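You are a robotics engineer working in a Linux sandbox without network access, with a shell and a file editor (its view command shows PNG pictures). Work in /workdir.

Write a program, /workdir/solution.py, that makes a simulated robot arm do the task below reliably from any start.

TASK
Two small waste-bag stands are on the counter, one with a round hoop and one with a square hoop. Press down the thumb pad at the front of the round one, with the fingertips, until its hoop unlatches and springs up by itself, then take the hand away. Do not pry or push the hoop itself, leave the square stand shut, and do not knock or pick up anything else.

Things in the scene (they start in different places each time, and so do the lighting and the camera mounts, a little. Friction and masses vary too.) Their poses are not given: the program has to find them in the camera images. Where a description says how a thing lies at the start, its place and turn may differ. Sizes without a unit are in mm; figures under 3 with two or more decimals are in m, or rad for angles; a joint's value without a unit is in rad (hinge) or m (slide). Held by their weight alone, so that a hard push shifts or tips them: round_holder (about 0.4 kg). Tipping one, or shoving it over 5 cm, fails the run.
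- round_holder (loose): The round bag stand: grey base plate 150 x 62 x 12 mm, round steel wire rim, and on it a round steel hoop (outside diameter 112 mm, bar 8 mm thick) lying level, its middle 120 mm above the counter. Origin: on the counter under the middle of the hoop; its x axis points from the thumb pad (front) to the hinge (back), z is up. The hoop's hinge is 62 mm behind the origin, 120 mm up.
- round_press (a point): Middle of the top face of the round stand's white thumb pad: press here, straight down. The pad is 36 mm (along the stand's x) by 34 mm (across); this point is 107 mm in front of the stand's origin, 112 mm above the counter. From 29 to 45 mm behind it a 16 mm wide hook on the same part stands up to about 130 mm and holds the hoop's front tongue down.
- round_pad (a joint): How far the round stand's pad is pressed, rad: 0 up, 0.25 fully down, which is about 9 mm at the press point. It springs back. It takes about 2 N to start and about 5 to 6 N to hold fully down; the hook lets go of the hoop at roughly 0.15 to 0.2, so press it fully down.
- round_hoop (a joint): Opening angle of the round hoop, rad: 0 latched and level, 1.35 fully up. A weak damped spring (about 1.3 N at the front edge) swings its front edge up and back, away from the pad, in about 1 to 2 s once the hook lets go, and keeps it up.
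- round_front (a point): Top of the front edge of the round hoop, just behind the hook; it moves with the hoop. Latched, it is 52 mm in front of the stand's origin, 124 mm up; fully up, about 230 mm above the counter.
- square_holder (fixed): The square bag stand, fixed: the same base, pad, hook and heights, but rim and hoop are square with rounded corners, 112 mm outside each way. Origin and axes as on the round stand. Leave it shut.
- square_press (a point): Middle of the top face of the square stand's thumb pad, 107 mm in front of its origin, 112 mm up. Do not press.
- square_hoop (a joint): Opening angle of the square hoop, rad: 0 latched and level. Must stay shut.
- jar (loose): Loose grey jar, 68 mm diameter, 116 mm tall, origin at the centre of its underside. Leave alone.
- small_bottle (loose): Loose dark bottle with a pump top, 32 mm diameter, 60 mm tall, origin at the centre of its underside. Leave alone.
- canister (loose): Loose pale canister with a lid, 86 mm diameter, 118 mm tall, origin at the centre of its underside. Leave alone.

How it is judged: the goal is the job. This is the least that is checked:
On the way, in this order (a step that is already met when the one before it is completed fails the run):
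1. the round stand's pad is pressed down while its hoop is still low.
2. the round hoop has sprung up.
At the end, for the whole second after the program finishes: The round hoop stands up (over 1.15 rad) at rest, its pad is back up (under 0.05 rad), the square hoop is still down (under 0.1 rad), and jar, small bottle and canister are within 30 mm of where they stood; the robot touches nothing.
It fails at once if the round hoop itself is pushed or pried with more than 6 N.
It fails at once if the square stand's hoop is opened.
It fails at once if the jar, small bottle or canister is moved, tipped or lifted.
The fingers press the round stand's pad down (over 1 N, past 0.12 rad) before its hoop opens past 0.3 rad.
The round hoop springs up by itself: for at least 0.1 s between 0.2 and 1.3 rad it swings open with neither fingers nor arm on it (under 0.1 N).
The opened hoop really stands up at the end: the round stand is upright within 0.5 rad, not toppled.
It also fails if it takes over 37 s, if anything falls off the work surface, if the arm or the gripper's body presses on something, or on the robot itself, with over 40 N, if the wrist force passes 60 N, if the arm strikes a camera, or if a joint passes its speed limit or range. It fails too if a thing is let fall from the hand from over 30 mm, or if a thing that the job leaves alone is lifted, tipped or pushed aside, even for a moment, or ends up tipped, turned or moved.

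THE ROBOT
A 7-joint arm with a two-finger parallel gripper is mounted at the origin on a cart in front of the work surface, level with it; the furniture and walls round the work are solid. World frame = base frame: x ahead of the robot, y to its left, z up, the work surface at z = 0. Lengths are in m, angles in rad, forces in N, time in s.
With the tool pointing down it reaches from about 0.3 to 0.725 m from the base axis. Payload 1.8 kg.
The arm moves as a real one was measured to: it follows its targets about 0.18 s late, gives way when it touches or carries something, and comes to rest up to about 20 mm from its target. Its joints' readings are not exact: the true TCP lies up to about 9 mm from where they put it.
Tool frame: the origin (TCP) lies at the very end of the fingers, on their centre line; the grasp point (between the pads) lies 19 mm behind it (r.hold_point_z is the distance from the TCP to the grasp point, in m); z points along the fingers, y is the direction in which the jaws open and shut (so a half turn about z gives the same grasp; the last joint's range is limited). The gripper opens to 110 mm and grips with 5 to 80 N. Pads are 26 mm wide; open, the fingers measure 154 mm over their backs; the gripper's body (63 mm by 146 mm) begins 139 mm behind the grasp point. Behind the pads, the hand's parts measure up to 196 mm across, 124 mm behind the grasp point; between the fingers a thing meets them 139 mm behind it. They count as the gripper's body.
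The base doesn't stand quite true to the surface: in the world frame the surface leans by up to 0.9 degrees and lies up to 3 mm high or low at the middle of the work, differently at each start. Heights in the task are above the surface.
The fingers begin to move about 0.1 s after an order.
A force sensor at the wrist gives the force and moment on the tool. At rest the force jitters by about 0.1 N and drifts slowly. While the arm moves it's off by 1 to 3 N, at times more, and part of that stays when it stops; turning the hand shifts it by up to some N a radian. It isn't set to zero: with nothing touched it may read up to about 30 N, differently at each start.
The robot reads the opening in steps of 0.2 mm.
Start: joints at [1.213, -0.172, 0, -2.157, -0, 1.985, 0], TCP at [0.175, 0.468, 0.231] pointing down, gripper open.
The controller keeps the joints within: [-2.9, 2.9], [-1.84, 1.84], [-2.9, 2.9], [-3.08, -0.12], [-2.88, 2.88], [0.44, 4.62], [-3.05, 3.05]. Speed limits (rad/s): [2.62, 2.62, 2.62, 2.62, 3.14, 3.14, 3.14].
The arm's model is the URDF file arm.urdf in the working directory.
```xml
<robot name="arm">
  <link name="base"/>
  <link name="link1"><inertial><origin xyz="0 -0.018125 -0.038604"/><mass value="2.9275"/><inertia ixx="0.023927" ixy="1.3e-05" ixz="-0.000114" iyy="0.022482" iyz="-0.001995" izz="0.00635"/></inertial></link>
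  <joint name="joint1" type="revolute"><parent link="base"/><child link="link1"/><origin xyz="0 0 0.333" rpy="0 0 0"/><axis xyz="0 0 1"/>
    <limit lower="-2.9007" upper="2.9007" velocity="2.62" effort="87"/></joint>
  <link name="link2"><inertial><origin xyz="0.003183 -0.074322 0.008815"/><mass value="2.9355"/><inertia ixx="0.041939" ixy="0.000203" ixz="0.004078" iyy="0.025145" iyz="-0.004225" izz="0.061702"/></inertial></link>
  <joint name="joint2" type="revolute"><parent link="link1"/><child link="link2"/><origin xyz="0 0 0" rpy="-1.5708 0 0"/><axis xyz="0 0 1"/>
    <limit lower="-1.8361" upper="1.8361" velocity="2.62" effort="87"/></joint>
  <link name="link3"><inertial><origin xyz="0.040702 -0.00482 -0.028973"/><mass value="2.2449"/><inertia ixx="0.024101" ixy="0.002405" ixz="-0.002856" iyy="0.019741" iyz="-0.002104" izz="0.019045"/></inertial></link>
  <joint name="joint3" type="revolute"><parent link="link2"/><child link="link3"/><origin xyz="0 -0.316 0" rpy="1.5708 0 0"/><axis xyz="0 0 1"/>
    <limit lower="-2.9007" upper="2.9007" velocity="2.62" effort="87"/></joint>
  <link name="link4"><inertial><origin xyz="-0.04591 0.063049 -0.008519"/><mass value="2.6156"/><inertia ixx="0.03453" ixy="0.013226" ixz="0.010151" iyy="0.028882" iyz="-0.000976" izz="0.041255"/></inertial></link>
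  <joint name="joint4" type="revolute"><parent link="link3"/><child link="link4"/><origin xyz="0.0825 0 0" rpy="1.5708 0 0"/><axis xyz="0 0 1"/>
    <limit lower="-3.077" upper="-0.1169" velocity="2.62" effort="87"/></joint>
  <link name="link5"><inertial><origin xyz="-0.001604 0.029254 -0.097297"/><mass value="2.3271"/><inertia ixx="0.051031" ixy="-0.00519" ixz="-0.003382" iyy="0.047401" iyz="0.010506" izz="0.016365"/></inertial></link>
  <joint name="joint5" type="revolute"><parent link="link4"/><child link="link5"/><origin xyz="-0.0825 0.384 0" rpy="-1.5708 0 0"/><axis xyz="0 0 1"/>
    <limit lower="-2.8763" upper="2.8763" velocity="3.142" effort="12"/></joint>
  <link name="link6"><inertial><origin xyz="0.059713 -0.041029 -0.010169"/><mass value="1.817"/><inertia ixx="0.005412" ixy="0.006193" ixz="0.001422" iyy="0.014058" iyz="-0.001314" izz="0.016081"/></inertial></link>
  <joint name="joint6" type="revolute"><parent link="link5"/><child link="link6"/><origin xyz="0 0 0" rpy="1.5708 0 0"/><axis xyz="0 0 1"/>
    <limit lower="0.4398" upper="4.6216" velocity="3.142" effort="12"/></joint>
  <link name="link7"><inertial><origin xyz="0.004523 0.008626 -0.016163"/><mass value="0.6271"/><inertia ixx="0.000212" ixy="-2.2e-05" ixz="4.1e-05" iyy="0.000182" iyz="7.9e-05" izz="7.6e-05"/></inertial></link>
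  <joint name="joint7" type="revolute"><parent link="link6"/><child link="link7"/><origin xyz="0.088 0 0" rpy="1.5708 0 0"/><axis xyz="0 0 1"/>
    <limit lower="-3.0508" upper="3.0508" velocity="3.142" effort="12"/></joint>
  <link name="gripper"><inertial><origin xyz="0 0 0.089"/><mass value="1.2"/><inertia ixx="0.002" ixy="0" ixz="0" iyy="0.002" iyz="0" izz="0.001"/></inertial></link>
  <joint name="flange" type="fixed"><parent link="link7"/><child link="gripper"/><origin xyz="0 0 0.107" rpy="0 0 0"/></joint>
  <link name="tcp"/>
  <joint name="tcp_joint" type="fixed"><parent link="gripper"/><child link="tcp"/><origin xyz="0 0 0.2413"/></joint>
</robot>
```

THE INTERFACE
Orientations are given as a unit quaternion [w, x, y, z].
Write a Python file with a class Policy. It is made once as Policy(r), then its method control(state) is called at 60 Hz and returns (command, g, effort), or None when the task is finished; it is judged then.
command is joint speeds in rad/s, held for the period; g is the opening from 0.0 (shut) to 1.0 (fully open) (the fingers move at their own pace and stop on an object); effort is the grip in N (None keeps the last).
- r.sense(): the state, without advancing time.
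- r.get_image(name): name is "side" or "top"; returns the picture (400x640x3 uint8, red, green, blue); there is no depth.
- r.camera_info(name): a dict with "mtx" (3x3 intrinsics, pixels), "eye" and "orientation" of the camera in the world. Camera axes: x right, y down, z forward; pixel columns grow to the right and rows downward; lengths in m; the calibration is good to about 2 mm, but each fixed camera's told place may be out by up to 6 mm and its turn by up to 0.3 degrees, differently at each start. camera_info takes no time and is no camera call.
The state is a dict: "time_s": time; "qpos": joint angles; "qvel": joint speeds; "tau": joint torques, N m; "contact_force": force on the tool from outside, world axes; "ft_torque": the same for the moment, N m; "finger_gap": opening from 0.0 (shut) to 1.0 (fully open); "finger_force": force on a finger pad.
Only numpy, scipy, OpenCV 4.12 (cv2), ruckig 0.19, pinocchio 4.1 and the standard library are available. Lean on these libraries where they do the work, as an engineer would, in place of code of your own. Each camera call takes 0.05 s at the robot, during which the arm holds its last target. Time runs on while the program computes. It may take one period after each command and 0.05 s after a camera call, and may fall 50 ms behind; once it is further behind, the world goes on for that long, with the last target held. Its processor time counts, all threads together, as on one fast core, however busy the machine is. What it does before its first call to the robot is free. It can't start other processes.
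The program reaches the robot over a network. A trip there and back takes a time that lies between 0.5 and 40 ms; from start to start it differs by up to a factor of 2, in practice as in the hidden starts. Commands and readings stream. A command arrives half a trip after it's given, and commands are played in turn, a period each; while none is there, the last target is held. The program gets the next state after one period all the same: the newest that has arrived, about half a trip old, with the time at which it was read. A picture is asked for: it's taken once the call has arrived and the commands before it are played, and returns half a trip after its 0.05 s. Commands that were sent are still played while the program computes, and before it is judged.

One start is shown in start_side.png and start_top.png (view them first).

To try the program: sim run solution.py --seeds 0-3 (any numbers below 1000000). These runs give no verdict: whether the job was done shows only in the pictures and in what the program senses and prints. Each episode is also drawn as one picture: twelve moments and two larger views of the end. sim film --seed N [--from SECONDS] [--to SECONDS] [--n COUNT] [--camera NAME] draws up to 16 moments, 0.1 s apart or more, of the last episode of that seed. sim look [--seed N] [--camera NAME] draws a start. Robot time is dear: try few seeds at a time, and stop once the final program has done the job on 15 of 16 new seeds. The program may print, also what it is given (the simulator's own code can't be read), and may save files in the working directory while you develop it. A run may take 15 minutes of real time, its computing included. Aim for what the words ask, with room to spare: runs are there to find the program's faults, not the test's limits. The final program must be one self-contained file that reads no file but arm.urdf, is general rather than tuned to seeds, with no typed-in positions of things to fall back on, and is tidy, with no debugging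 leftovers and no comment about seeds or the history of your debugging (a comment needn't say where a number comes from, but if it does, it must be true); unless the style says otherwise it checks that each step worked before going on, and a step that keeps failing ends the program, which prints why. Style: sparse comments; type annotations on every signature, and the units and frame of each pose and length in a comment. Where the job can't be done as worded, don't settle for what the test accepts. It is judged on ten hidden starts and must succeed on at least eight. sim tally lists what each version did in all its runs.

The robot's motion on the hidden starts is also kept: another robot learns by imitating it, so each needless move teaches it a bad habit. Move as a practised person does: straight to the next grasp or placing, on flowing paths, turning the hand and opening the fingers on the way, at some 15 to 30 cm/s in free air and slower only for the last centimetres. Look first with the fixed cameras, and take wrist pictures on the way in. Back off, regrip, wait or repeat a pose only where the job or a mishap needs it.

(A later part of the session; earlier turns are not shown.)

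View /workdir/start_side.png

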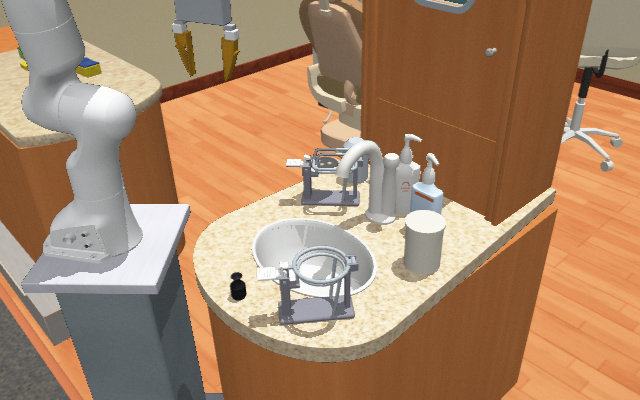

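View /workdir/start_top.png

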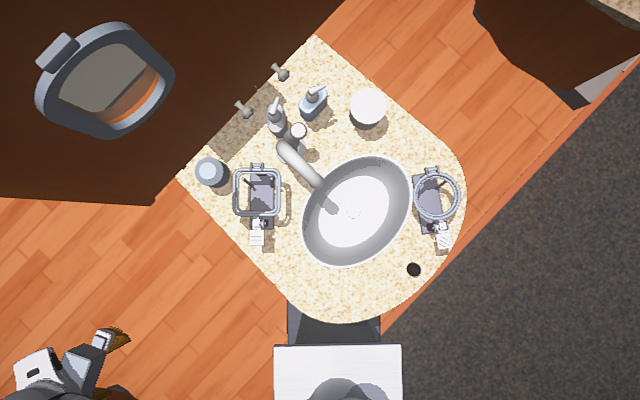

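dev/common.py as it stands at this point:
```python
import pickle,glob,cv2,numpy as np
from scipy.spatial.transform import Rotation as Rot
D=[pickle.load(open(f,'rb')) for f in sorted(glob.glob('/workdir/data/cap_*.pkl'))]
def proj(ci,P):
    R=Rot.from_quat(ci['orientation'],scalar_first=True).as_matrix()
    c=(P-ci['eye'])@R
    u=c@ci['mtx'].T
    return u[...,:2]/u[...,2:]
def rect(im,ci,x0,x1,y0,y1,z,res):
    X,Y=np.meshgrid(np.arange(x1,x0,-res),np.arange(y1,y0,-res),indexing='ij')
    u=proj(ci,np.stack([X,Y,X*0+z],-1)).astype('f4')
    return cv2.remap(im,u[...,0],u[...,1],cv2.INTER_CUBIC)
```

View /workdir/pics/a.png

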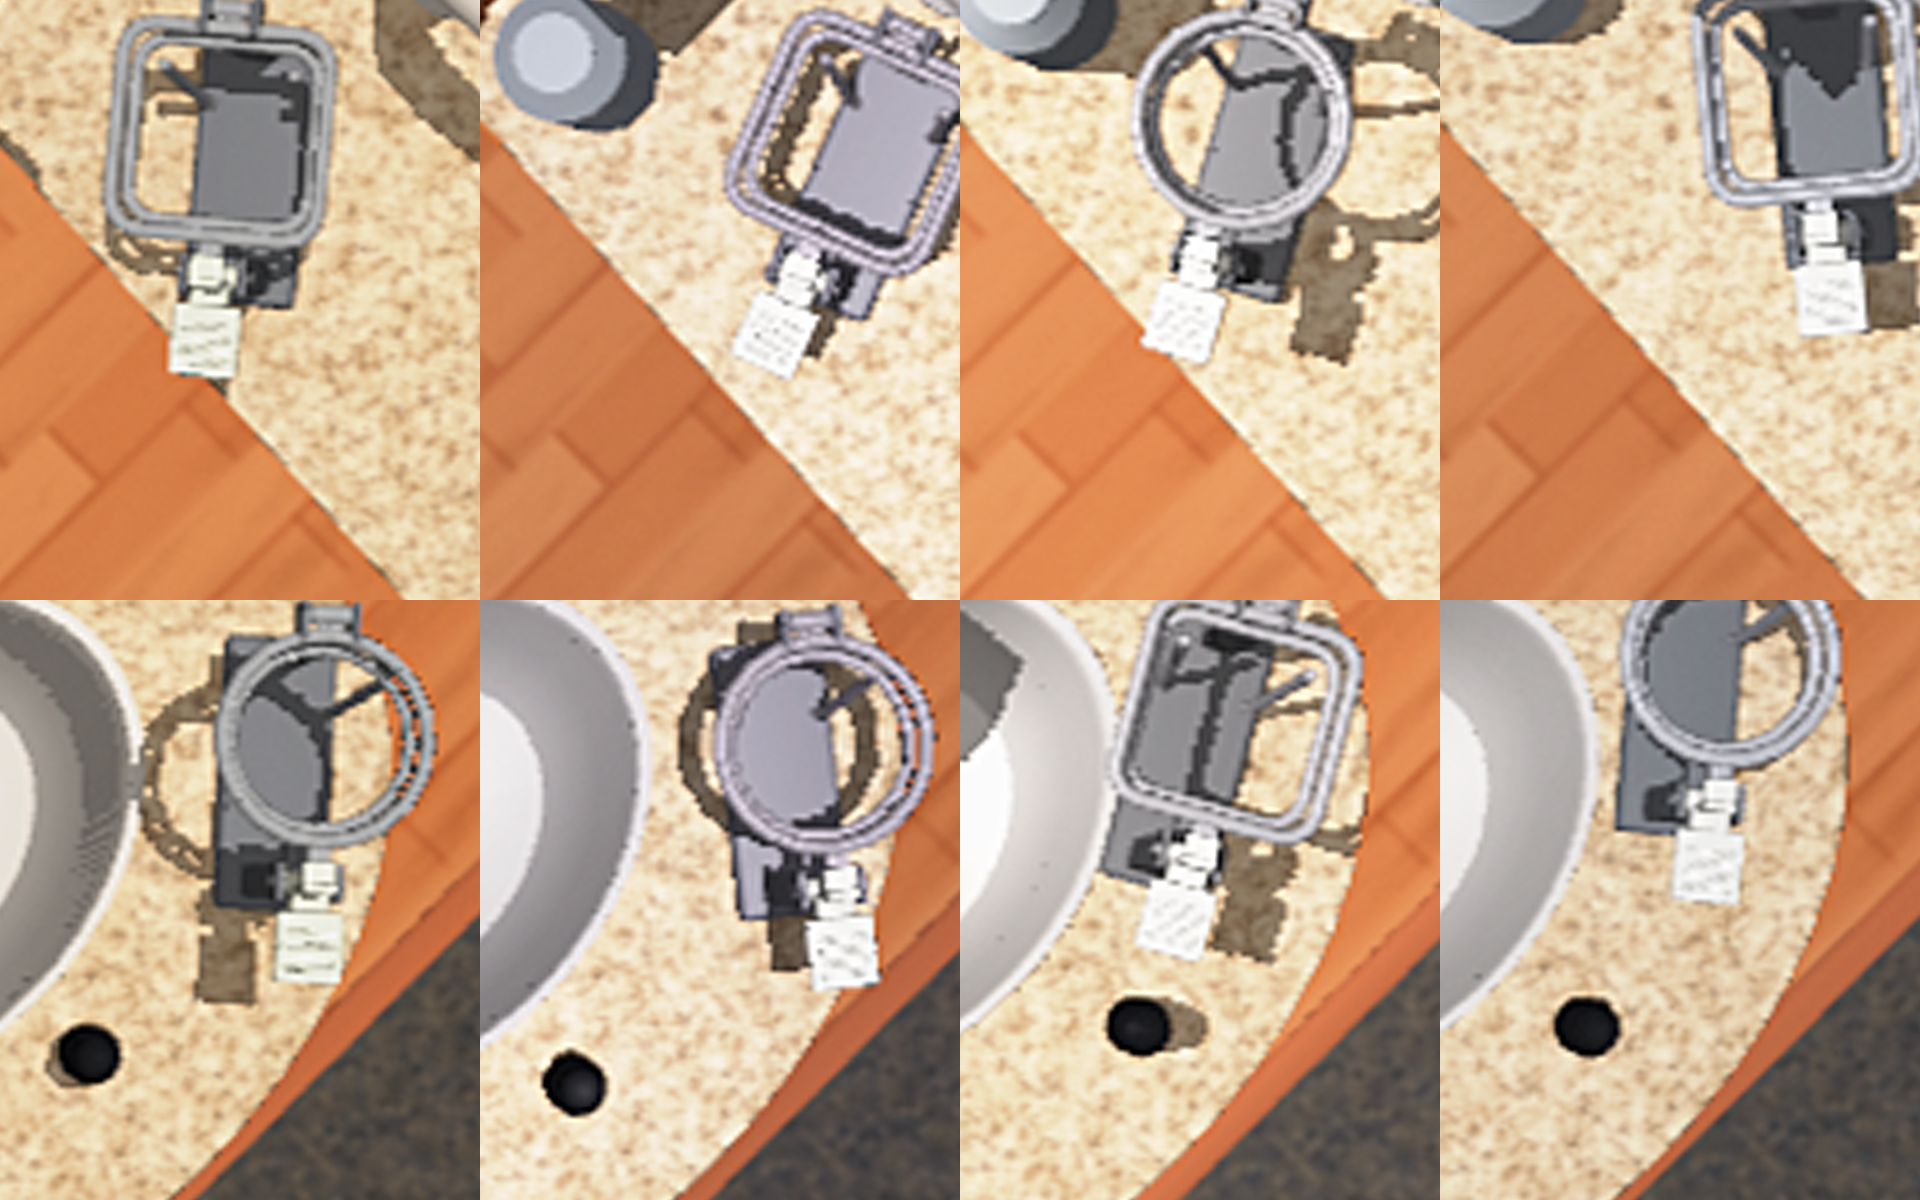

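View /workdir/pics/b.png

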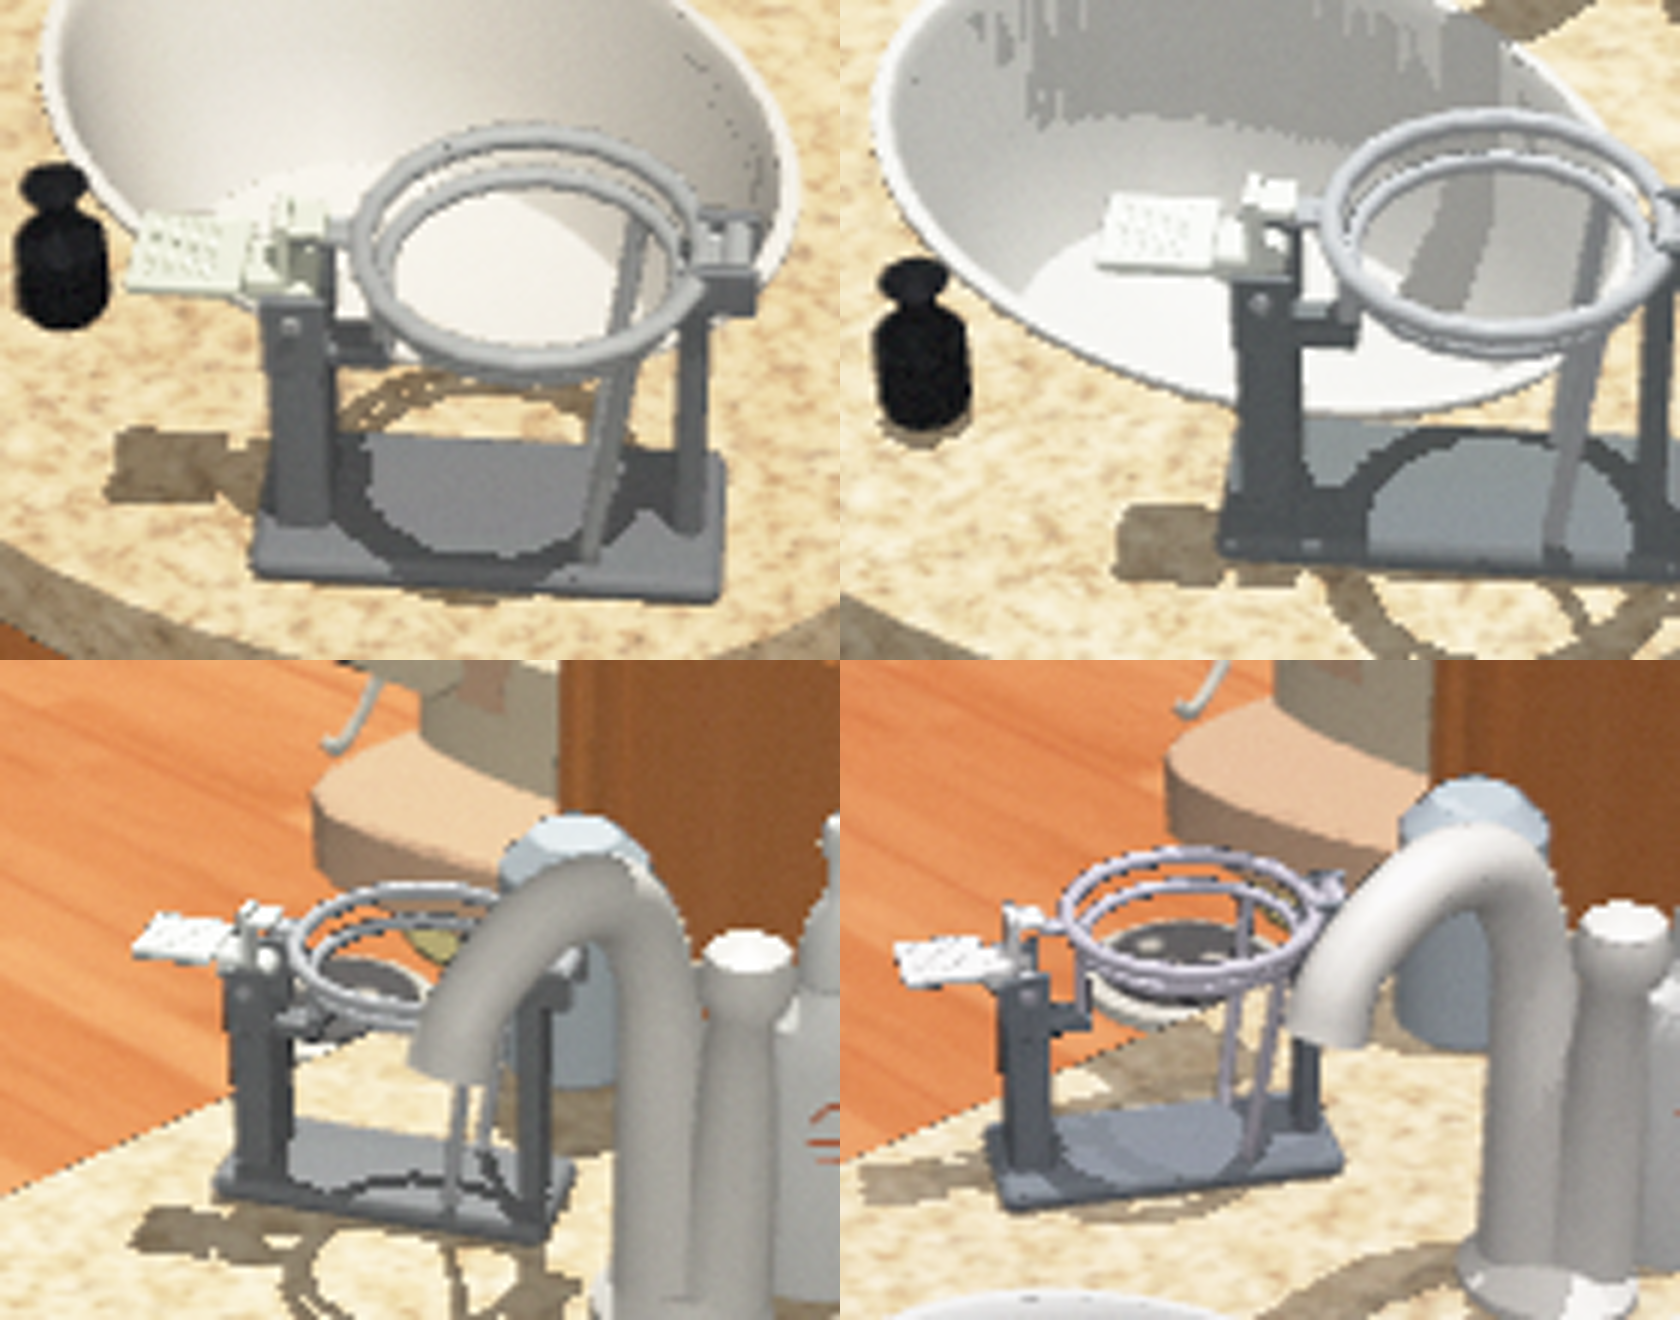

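```bash
cd /workdir; cat > dev/m3.py <<'E'
from common import *
T=[];U=[]
for d in D:
  im=rect(*d['top'],.3,.7,-.38,.38,.118,.0016).astype('f4')
  y=(im[...,0]-im[...,2])/(im[...,0]+im[...,2]+20)
  T.append(np.clip(1-(y-0.0)/.10,0,1)*255)
cv2.imwrite('pics/a.png',np.vstack([np.hstack(T[i:i+4]) for i in (0,4)]))
cv2.imwrite('pics/b.png',np.hstack([cv2.resize(D[0]['side'][0][0:110,140:260,::-1],None,fx=7,fy=7,interpolation=cv2.INTER_CUBIC),cv2.resize(D[0]['top'][0][290:400,20:160,::-1],None,fx=7,fy=7,interpolation=cv2.INTER_CUBIC)]))
E
python3 dev/m3.py
```

View /workdir/pics/a.png

View /workdir/pics/b.png

```text
[ WARN:0@0.410] global loadsave.cpp:1063 imwrite_ Unsupported depth image for selected encoder is fallbacked to CV_8U.
```

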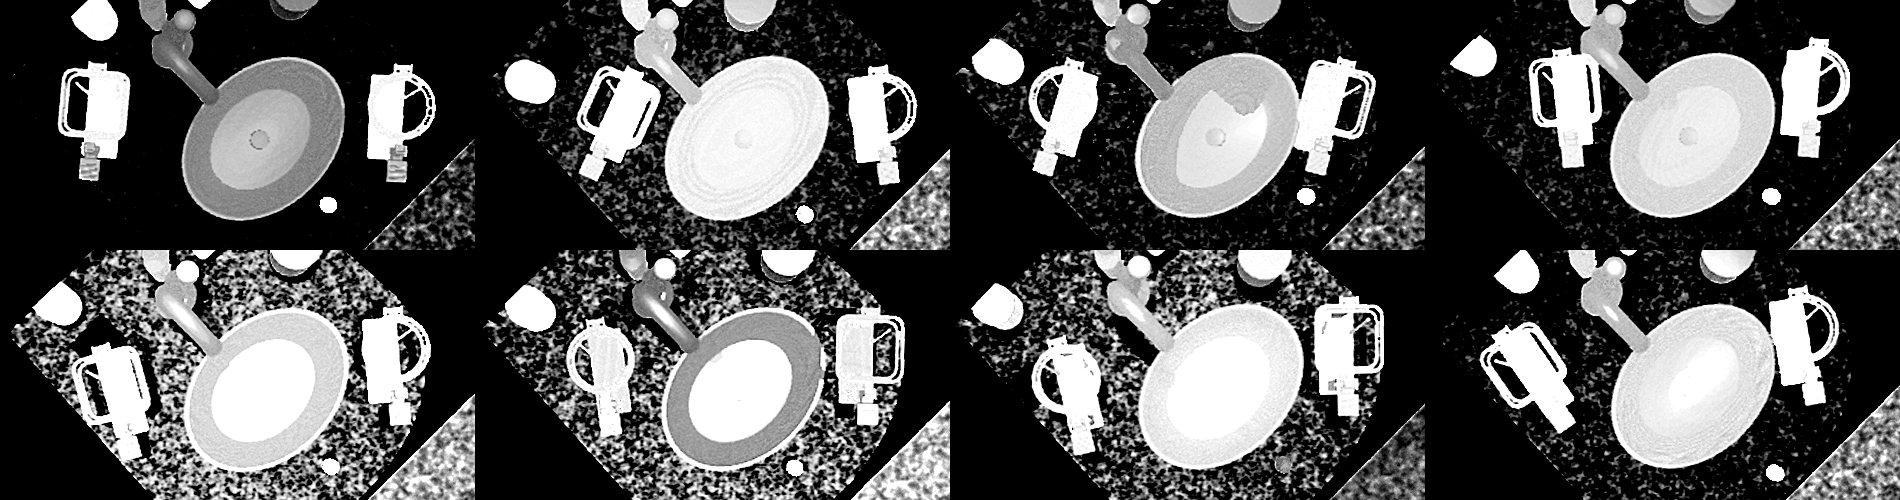

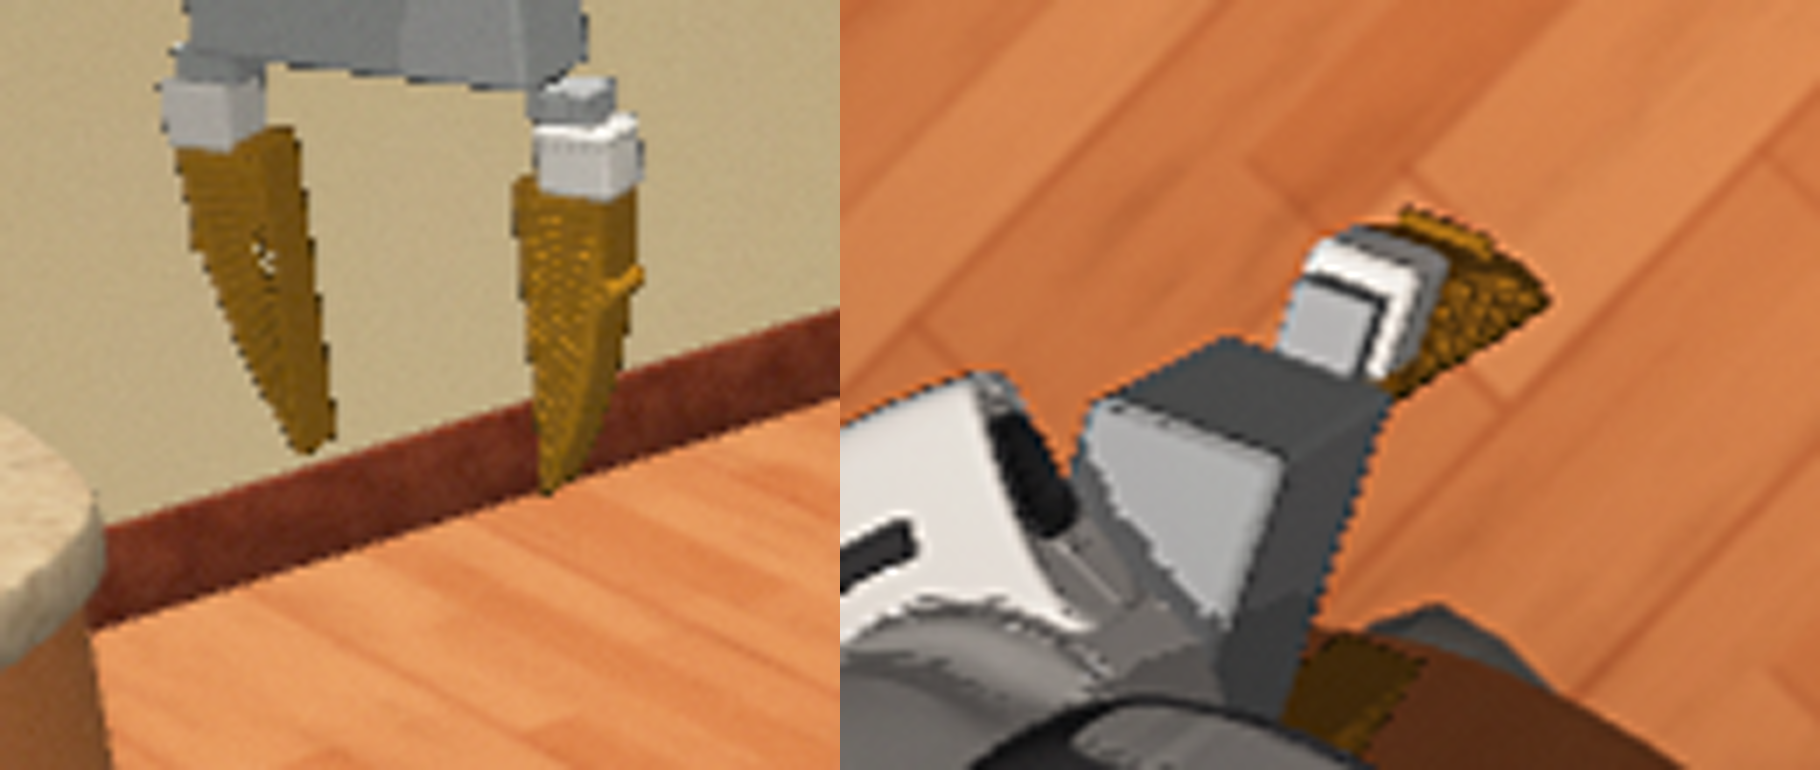

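```bash
cd /workdir; cat > dev/vis.py <<'E'
from dataclasses import dataclass
import cv2
import numpy as np
from scipy.optimize import minimize
from scipy.spatial.transform import Rotation

Array = np.ndarray

# Stand frame, m: origin on the counter under the hoop, x from pad to hinge, z up.
PRESS = np.array([-0.107, 0.0, 0.112])
PAD_HALF = np.array([0.018, 0.017])
HINGE = np.array([0.062, 0.0, 0.120])
HOOP_RADIUS = 0.056
HOOP_BAR = 0.008
SQUARE_CORNER = 0.020


class Camera:
    """A fixed pinhole camera; eye in m, world frame."""

    def __init__(self, info: dict) -> None:
        self.mtx = np.asarray(info["mtx"])
        self.eye = np.asarray(info["eye"])
        self.rot = Rotation.from_quat(info["orientation"], scalar_first=True).as_matrix()

    def project(self, points: Array) -> Array:
        """World points (m) to pixels."""
        ray = (points - self.eye) @ self.rot @ self.mtx.T
        return ray[..., :2] / ray[..., 2:]

    def sample(self, image: Array, points: Array) -> Array:
        """Image values at world points (m), given as a list or a grid."""
        px = self.project(points).astype(np.float32)
        values = cv2.remap(image, px if px.ndim == 3 else px[None], None, cv2.INTER_LINEAR)
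        return values if px.ndim == 3 else values[0]


def to_world(pose: Array, points: Array) -> Array:
    """Stand-frame points (m) to the world; pose is x, y (m) and yaw (rad) in the world."""
    c, s = np.cos(pose[2]), np.sin(pose[2])
    return points @ np.array([[c, s, 0], [-s, c, 0], [0, 0, 1]]) + [pose[0], pose[1], 0]


def hoop_outline(corner: float, inset: float) -> Array:
    """Level hoop's outline moved inwards by inset; corner is its corner radius (m, stand frame)."""
    angle = np.linspace(0, 2 * np.pi, 720, endpoint=False) + 1e-3
    normal = np.c_[np.cos(angle), np.sin(angle)]
    ...


def features(image: Array) -> tuple[Array, Array]:
    """Per pixel, 0 to 1: how grey it is (counter and floor are warm) and how white."""
    red, _, blue = cv2.split(image.astype(np.float32))
    grey = np.clip(1 - (red - blue) / (red + blue + 20) / 0.14, 0, 1)
    return grey, grey * blue / 255


def hoop_outline(corner: float, inset: float) -> Array:
    """Points inset from the level hoop's outer edge, given its corner radius (m, stand frame)."""
    angle = np.radians(np.r_[20:166:4, 195:341:4])
    ray = np.c_[np.cos(angle), np.sin(angle)]
    straight = HOOP_RADIUS - corner
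    points = ray * HOOP_RADIUS
    core = np.clip(points * (1 + 0.3 * straight / HOOP_RADIUS), -straight, straight)
    normal = (points - core) / np.linalg.norm(points - core, axis=1, keepdims=True)
    return np.c_[core + normal * (corner - inset), np.full(len(ray), HINGE[2])]


def pad_outline(inset: float) -> Array:
    """Points inset from the pad's front and side edges (m, stand frame)."""
    along = np.linspace(-0.75, 0.75, 8)
    hx, hy = PAD_HALF
    sides = [(a * hx, s * (hy - inset), 0) for a in along for s in (-1, 1)]
    front = [(inset - hx, a * hy, 0) for a in along]
    return PRESS + np.array(sides + front)


class StandModel:
    """Scores a stand pose by the contrast across the edges of its hoop and pad."""

    def __init__(self, corner: float, reach: float) -> None:
        # reach: how far to each side of an edge the picture is read, m
        self.hoop = hoop_outline(corner, reach), hoop_outline(corner, -reach)
        self.pad = pad_outline(reach), pad_outline(-reach)

    def contrast(self, camera: Camera, maps: tuple[Array, Array], pose: Array) -> Array:
        return np.array([
            np.mean(camera.sample(image, to_world(pose, inner)) - camera.sample(image, to_world(pose, outer)))
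            for image, (inner, outer) in zip(maps, (self.hoop, self.pad))])

    def fit(self, camera: Camera, maps: tuple[Array, Array], pose: Array) -> tuple[Array, Array]:
        simplex = pose + np.vstack([np.zeros(3), np.diag([0.003, 0.003, 0.04])])
        best = minimize(lambda p: -self.contrast(camera, maps, p).sum(), pose, method="Nelder-Mead",
                        options={"initial_simplex": simplex, "xatol": 3e-4, "fatol": 1e-3}).x
        return best, self.contrast(camera, maps, best)


def stand_candidates(camera, maps, count):
    cell, half = 0.004, 35
    xs, ys = np.arange(0.15, 0.9, cell), np.arange(-0.6, 0.6, cell)
    grid = np.stack(np.meshgrid(xs, ys, [HINGE[2]], indexing="ij"), -1)[:, :, 0]
    views = [camera.sample(cv2.GaussianBlur(m, (0, 0), 0.7), grid) for m in maps]
    model = StandModel(HOOP_RADIUS, 0.005)
    yaws = np.radians(np.arange(-180, 180, 5))
    def response(view, edges, yaw):
        total = np.zeros((len(xs) - 2 * half, len(ys) - 2 * half), np.float32)
        for sign, pts in zip((1, -1), edges):
            for i, j in np.rint(to_world(np.array([0, 0, yaw]), pts)[:, :2] / cell).astype(int) + half:
                total += sign * view[i:i + total.shape[0], j:j + total.shape[1]]
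        return total / len(edges[0])
    hoop = response(views[0], model.hoop, 0)
    pads = np.array([response(views[1], model.pad, y) for y in yaws])
    score = np.maximum(hoop, 0) * np.maximum(pads.max(0), 0)
    out = []
    for _ in range(count):
        i, j = np.unravel_index(score.argmax(), score.shape)
        out.append((np.array([xs[i + half], ys[j + half], yaws[pads[:, i, j].argmax()]]), score[i, j]))
        cv2.circle(score, (int(j), int(i)), 6, 0, -1)
    return out
E
cat > dev/t1.py <<'E'
from common import *
from vis import *
import time
cv2.setNumThreads(1)
T=[]
for d in D:
  cam=Camera(d['top'][1]); t=time.process_time(); maps=features(d['top'][0])
  C=stand_candidates(cam,maps,4); t1=time.process_time()-t
  print('--',t1)
  res=[]
  for p,s in C:
    a=StandModel(HOOP_RADIUS,.0025).fit(cam,maps,p); b=StandModel(SQUARE_CORNER,.0025).fit(cam,maps,p)
    print(p.round(3),round(s,2),'R',a[0].round(4),a[1].round(2),'S',b[0].round(3),b[1].round(2)); res.append(a)
  print(time.process_time()-t)
  p=max(res,key=lambda a:a[1].prod())[0]
  row=[]
  for n in('top','side'):
    c=Camera(d[n][1]); u0=c.project(to_world(p,np.array([-.03,0,.1]))).astype(int)-45
    im=cv2.resize(d[n][0][u0[1]:u0[1]+90,u0[0]:u0[0]+90,::-1],None,fx=5,fy=5,interpolation=cv2.INTER_CUBIC)
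    for u in c.project(to_world(p,np.vstack([hoop_outline(HOOP_RADIUS,0),pad_outline(0)]))):
      cv2.circle(im,tuple(((u-u0+.5)*5).astype(int).tolist()),1,(0,0,255),-1)
    row.append(im)
  T.append(np.vstack(row))
cv2.imwrite('pics/a.png',np.vstack([np.hstack(T[i:i+4]) for i in (0,4)]))
E
python3 dev/t1.py
```

View /workdir/pics/a.png

```text
-- 0.06683030999999984
[ 0.53  -0.26  -0.087] 0.34 R [ 0.5323 -0.2604 -0.0429] [0.61 0.71] S [ 0.533 -0.263 -0.071] [0.29 0.7 ]
[ 0.538  0.228 -0.087] 0.18 R [ 0.5362  0.2298 -0.0837] [0.3  0.75] S [ 0.535  0.23  -0.085] [0.81 0.71]
[ 0.526  0.192 -0.436] 0.08 R [ 0.5261  0.1942 -0.4367] [0.07 0.43] S [ 0.526  0.194 -0.434] [0.08 0.43]
[0.702 0.104 0.175] 0.08 R [0.6987 0.1033 0.2065] [0.33 0.11] S [0.708 0.103 0.103] [0.14 0.16]
0.12289231999999983
-- 0.047654349999999956
[ 0.53  -0.272  0.087] 0.53 R [ 0.5295 -0.2704  0.1111] [0.6  0.89] S [ 0.531 -0.273  0.09 ] [0.27 0.9 ]
[ 0.53   0.148 -0.436] 0.14 R [ 0.5305  0.1499 -0.4222] [0.21 0.84] S [ 0.53   0.15  -0.426] [0.71 0.81]
[ 0.318 -0.308 -2.88 ] 0.13 R [ 0.3172 -0.3026 -2.9546] [0.06 0.71] S [ 0.316 -0.3   -2.986] [0.04 0.72]
[ 0.538  0.176 -0.175] 0.13 R [ 0.5358  0.1645 -0.2792] [0.14 0.73] S [ 0.536  0.165 -0.275] [0.14 0.72]
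0.10665243000000002
-- 0.04643251999999998
[ 0.542  0.2   -0.262] 0.52 R [ 0.5414  0.1987 -0.2931] [0.69 0.87] S [ 0.542  0.198 -0.299] [0.2  0.88]
[ 0.542 -0.24  -0.349] 0.17 R [ 0.5434 -0.2372 -0.2694] [0.24 0.87] S [ 0.543 -0.238 -0.278] [0.64 0.85]
[ 0.55  -0.196  0.087] 0.11 R [ 0.5527 -0.1979  0.1043] [0.16 0.38] S [ 0.549 -0.197  0.095] [0.08 0.42]
[ 0.458 -0.104  1.396] 0.11 R [ 0.4624 -0.1033  1.3587] [0.11 0.71] S [ 0.461 -0.103  1.373] [0.01 0.71]
0.10757986999999991
-- 0.04695856999999992
[ 0.574 -0.244 -0.087] 0.58 R [ 0.5728 -0.2439 -0.085 ] [0.7  0.88] S [ 0.574 -0.244 -0.083] [0.23 0.89]
[0.554 0.172 0.262] 0.17 R [0.5538 0.1733 0.2628] [0.23 0.7 ] S [0.554 0.173 0.259] [0.12 0.71]
[0.706 0.096 0.175] 0.12 R [0.7054 0.096  0.1989] [0.42 0.15] S [0.715 0.096 0.114] [0.18 0.18]
[0.538 0.152 0.087] 0.1 R [0.5402 0.1547 0.1025] [0.26 0.35] S [0.541 0.154 0.095] [0.39 0.35]
0.09712382999999991
-- 0.04586614999999994
[ 0.546 -0.252  0.087] 0.35 R [ 0.5439 -0.2522  0.0752] [0.62 0.63] S [ 0.546 -0.251  0.089] [0.22 0.65]
[0.482 0.22  0.436] 0.14 R [0.4796 0.2188 0.4259] [0.16 0.57] S [0.479 0.22  0.435] [0.11 0.57]
[0.47  0.196 0.262] 0.11 R [0.4708 0.198  0.2534] [0.15 0.35] S [0.468 0.198 0.274] [0.35 0.33]
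[0.698 0.1   0.175] 0.09 R [0.6976 0.0971 0.1403] [0.28 0.2 ] S [0.701 0.101 0.174] [0.08 0.2 ]
0.09650289000000001
-- 0.04916190000000009
[0.526 0.18  0.175] 0.23 R [0.526  0.1792 0.137 ] [0.4  0.63] S [0.528 0.183 0.165] [0.11 0.69]
[ 0.546 -0.256 -0.087] 0.12 R [ 0.5436 -0.251  -0.0122] [0.3  0.64] S [ 0.543 -0.251 -0.013] [0.68 0.63]
[0.702 0.096 0.175] 0.12 R [0.6997 0.0944 0.1659] [0.34 0.17] S [0.709 0.093 0.099] [0.19 0.2 ]
[ 0.53   0.136 -0.262] 0.09 R [ 0.5283  0.1383 -0.2453] [0.12 0.37] S [ 0.527  0.135 -0.283] [0.13 0.35]
0.1147800699999999
-- 0.05070900899999997
[0.494 0.196 0.262] 0.31 R [0.4953 0.1947 0.242 ] [0.59 0.67] S [0.495 0.196 0.249] [0.22 0.67]
[ 0.558 -0.256  0.   ] 0.14 R [ 0.5609 -0.2571  0.0081] [0.24 0.68] S [ 0.56  -0.257  0.004] [0.71 0.65]
[0.706 0.096 0.175] 0.09 R [0.7047 0.0951 0.1381] [0.3  0.17] S [0.712 0.094 0.121] [0.14 0.2 ]
[ 0.498  0.156 -0.087] 0.06 R [ 0.4988  0.1628 -0.0525] [0.09 0.44] S [ 0.499  0.157 -0.093] [0.03 0.38]
0.11008500899999984
-- 0.05362339999999999
[ 0.578 -0.224  0.175] 0.39 R [ 0.5763 -0.2256  0.1647] [0.51 0.86] S [ 0.577 -0.222  0.194] [0.15 0.87]
[0.506 0.24  0.785] 0.21 R [0.5066 0.2375 0.7659] [0.24 0.72] S [0.507 0.238 0.768] [0.23 0.71]
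[0.534 0.2   0.349] 0.18 R [0.5274 0.2057 0.4104] [0.12 0.64] S [0.531 0.199 0.343] [0.11 0.54]
[0.53  0.232 0.611] 0.12 R [0.5317 0.2341 0.6072] [0.26 0.36] S [0.531 0.233 0.603] [0.43 0.39]
0.11758088999999994
```

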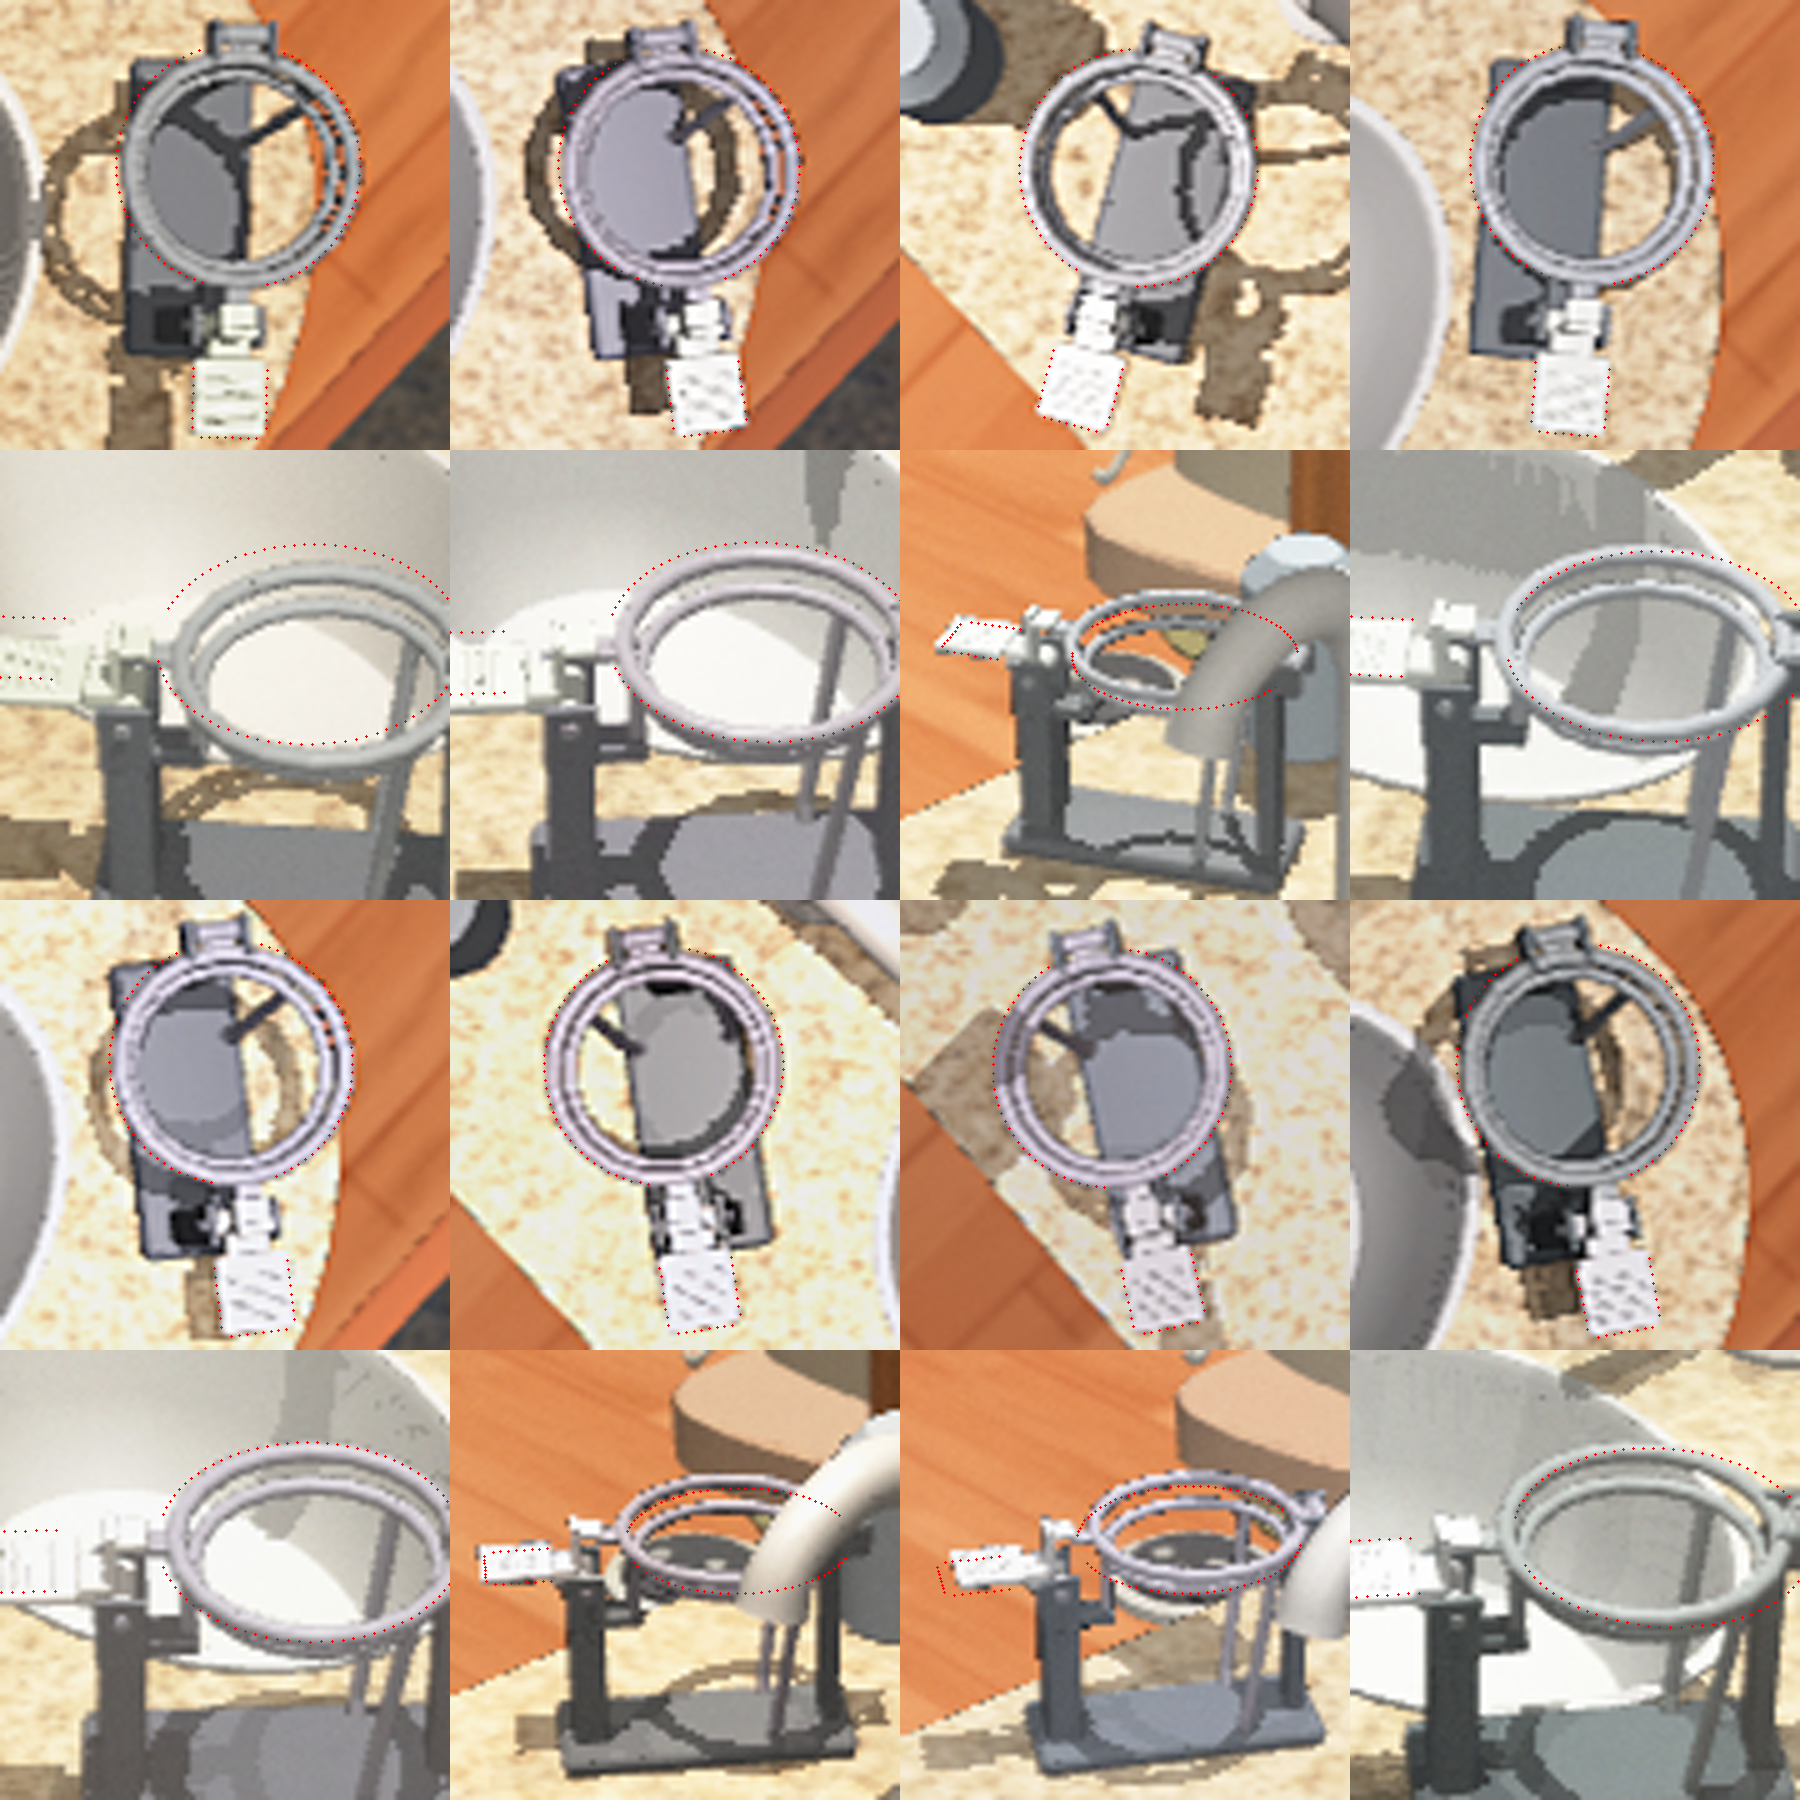

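```bash
cd /workdir; cat dev/vis.py > dev/exp1.py; cat >> dev/exp1.py <<'E'

import pinocchio as pin, pickle, time
DT=1/60
class Policy:
    def __init__(s,r):
        s.m=pin.buildModelFromUrdf('arm.urdf'); s.d=s.m.createData(); s.f=s.m.getFrameId('tcp')
        s.r=r; s.gen=None; s.log=[]; s.pics=[]
    def fk(s,q):
        pin.framesForwardKinematics(s.m,s.d,q); return s.d.oMf[s.f].copy()
    def step(s,p,R):
        q=s.qt.copy()
        for _ in range(2):
            T=s.fk(q); J=pin.computeFrameJacobian(s.m,s.d,q,s.f,pin.LOCAL_WORLD_ALIGNED)
            e=np.r_[p-T.translation,pin.log3(R@T.rotation.T)]
            Ji=np.linalg.pinv(J); n=np.zeros(7); n[2]=-0.05*q[2]
            q=q+Ji@e+n-Ji@J@n
        v=(q-s.qt)/DT; s.qt=q; return v
    def snap(s,tag):
        s.pics.append((tag,s.st,{n:(s.r.get_image(n),s.r.camera_info(n)) for n in('top','side')}))
    def run(s):
        s.qt=s.st['qpos'].copy()
        s.snap('start'); im,ci=s.pics[0][2]['top']; cam=Camera(ci); maps=features(im)
        pose=StandModel(HOOP_RADIUS,.0025).fit(cam,maps,stand_candidates(cam,maps,1)[0][0])[0]; s.pose=pose
        R=Rotation.from_euler('ZYX',[pose[2],-0.28,np.pi]).as_matrix()
        P=to_world(pose,PRESS); T=s.fk(s.qt); p0=T.translation; H=P+[0,0,.03]
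        B=np.array([p0,p0+(H-p0)*[.4,.4,0],H+[0,0,.1],H]); w=pin.log3(R@T.rotation.T)
        N=int(60*(1.0+np.linalg.norm(H-p0)/.28))
        for i in range(1,N+1):
            t=i/N; u=t*t*(3-2*t)
            yield s.step(np.array([(1-u)**3,3*u*(1-u)**2,3*u*u*(1-u),u**3])@B,pin.exp3(w*u)@T.rotation)
        for i in range(50): yield np.zeros(7)
        s.snap('hover')
        p=H.copy(); p[:2]+=(H-s.fk(s.st['qpos']).translation)[:2]
        for i in range(30): yield s.step(H+(p-H)*(i+1)/30,R)
        for i in range(20): yield np.zeros(7)
        f0=s.st['contact_force'][2]
        for i in range(400):
            p[2]-=.015*DT
            yield s.step(p,R)
            if s.st['contact_force'][2]-f0>6.5: break
        for i in range(40): yield np.zeros(7)
        s.snap('pressed')
        for i in range(60):
            p[2]+=.08*DT
            yield s.step(p,R)
        for i in range(60): yield np.zeros(7)
        s.snap('end')
    def control(s,st):
        s.st=st
        if s.gen is None: s.gen=s.run()
        v=next(s.gen,None)
        s.log.append(np.r_[st['time_s'],st['qpos'],s.qt,s.fk(st['qpos']).translation,s.fk(s.qt).translation,st['contact_force'],st['ft_torque'],st['tau']])
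        if v is None:
            pickle.dump((np.array(s.log),s.pics,s.pose),open(f'/workdir/data/exp_{s.pose[1]:.3f}.pkl','wb')); return None
        return v,0.0,40
E
sim run dev/exp1.py --seeds 1-2; ls data pics
```

```text
seed 1: ran (13.15 s, 0.06 s of it while the program computed)
  peaks (forces smoothed over 0.04 s; joint_speed as a share of its limit): {'wrist_N': 8.22, 'joint_speed': 0.39}
seed 2: ran (11.55 s, 0.06 s of it while the program computed)
  peaks (forces smoothed over 0.04 s; joint_speed as a share of its limit): {'wrist_N': 7.66, 'joint_speed': 0.26}
seed 1 drawn, picture: /workdir/pics/film_10_1.png
seed 2 drawn, picture: /workdir/pics/film_10_2.png
2 run
data:
cap_1799219827913615408.pkl
cap_1799219828523598632.pkl
cap_1799219828569285929.pkl
cap_1799219828782820937.pkl
cap_1799219833139381887.pkl
cap_1799219833182043854.pkl
cap_1799219833293584848.pkl
cap_1799219833781201119.pkl
exp_-0.260.pkl
exp_0.199.pkl

pics:
a.png
b.png
film_10_1.png
film_10_2.png
look_1.png
look_2.png
m_side.png
m_top.png
```

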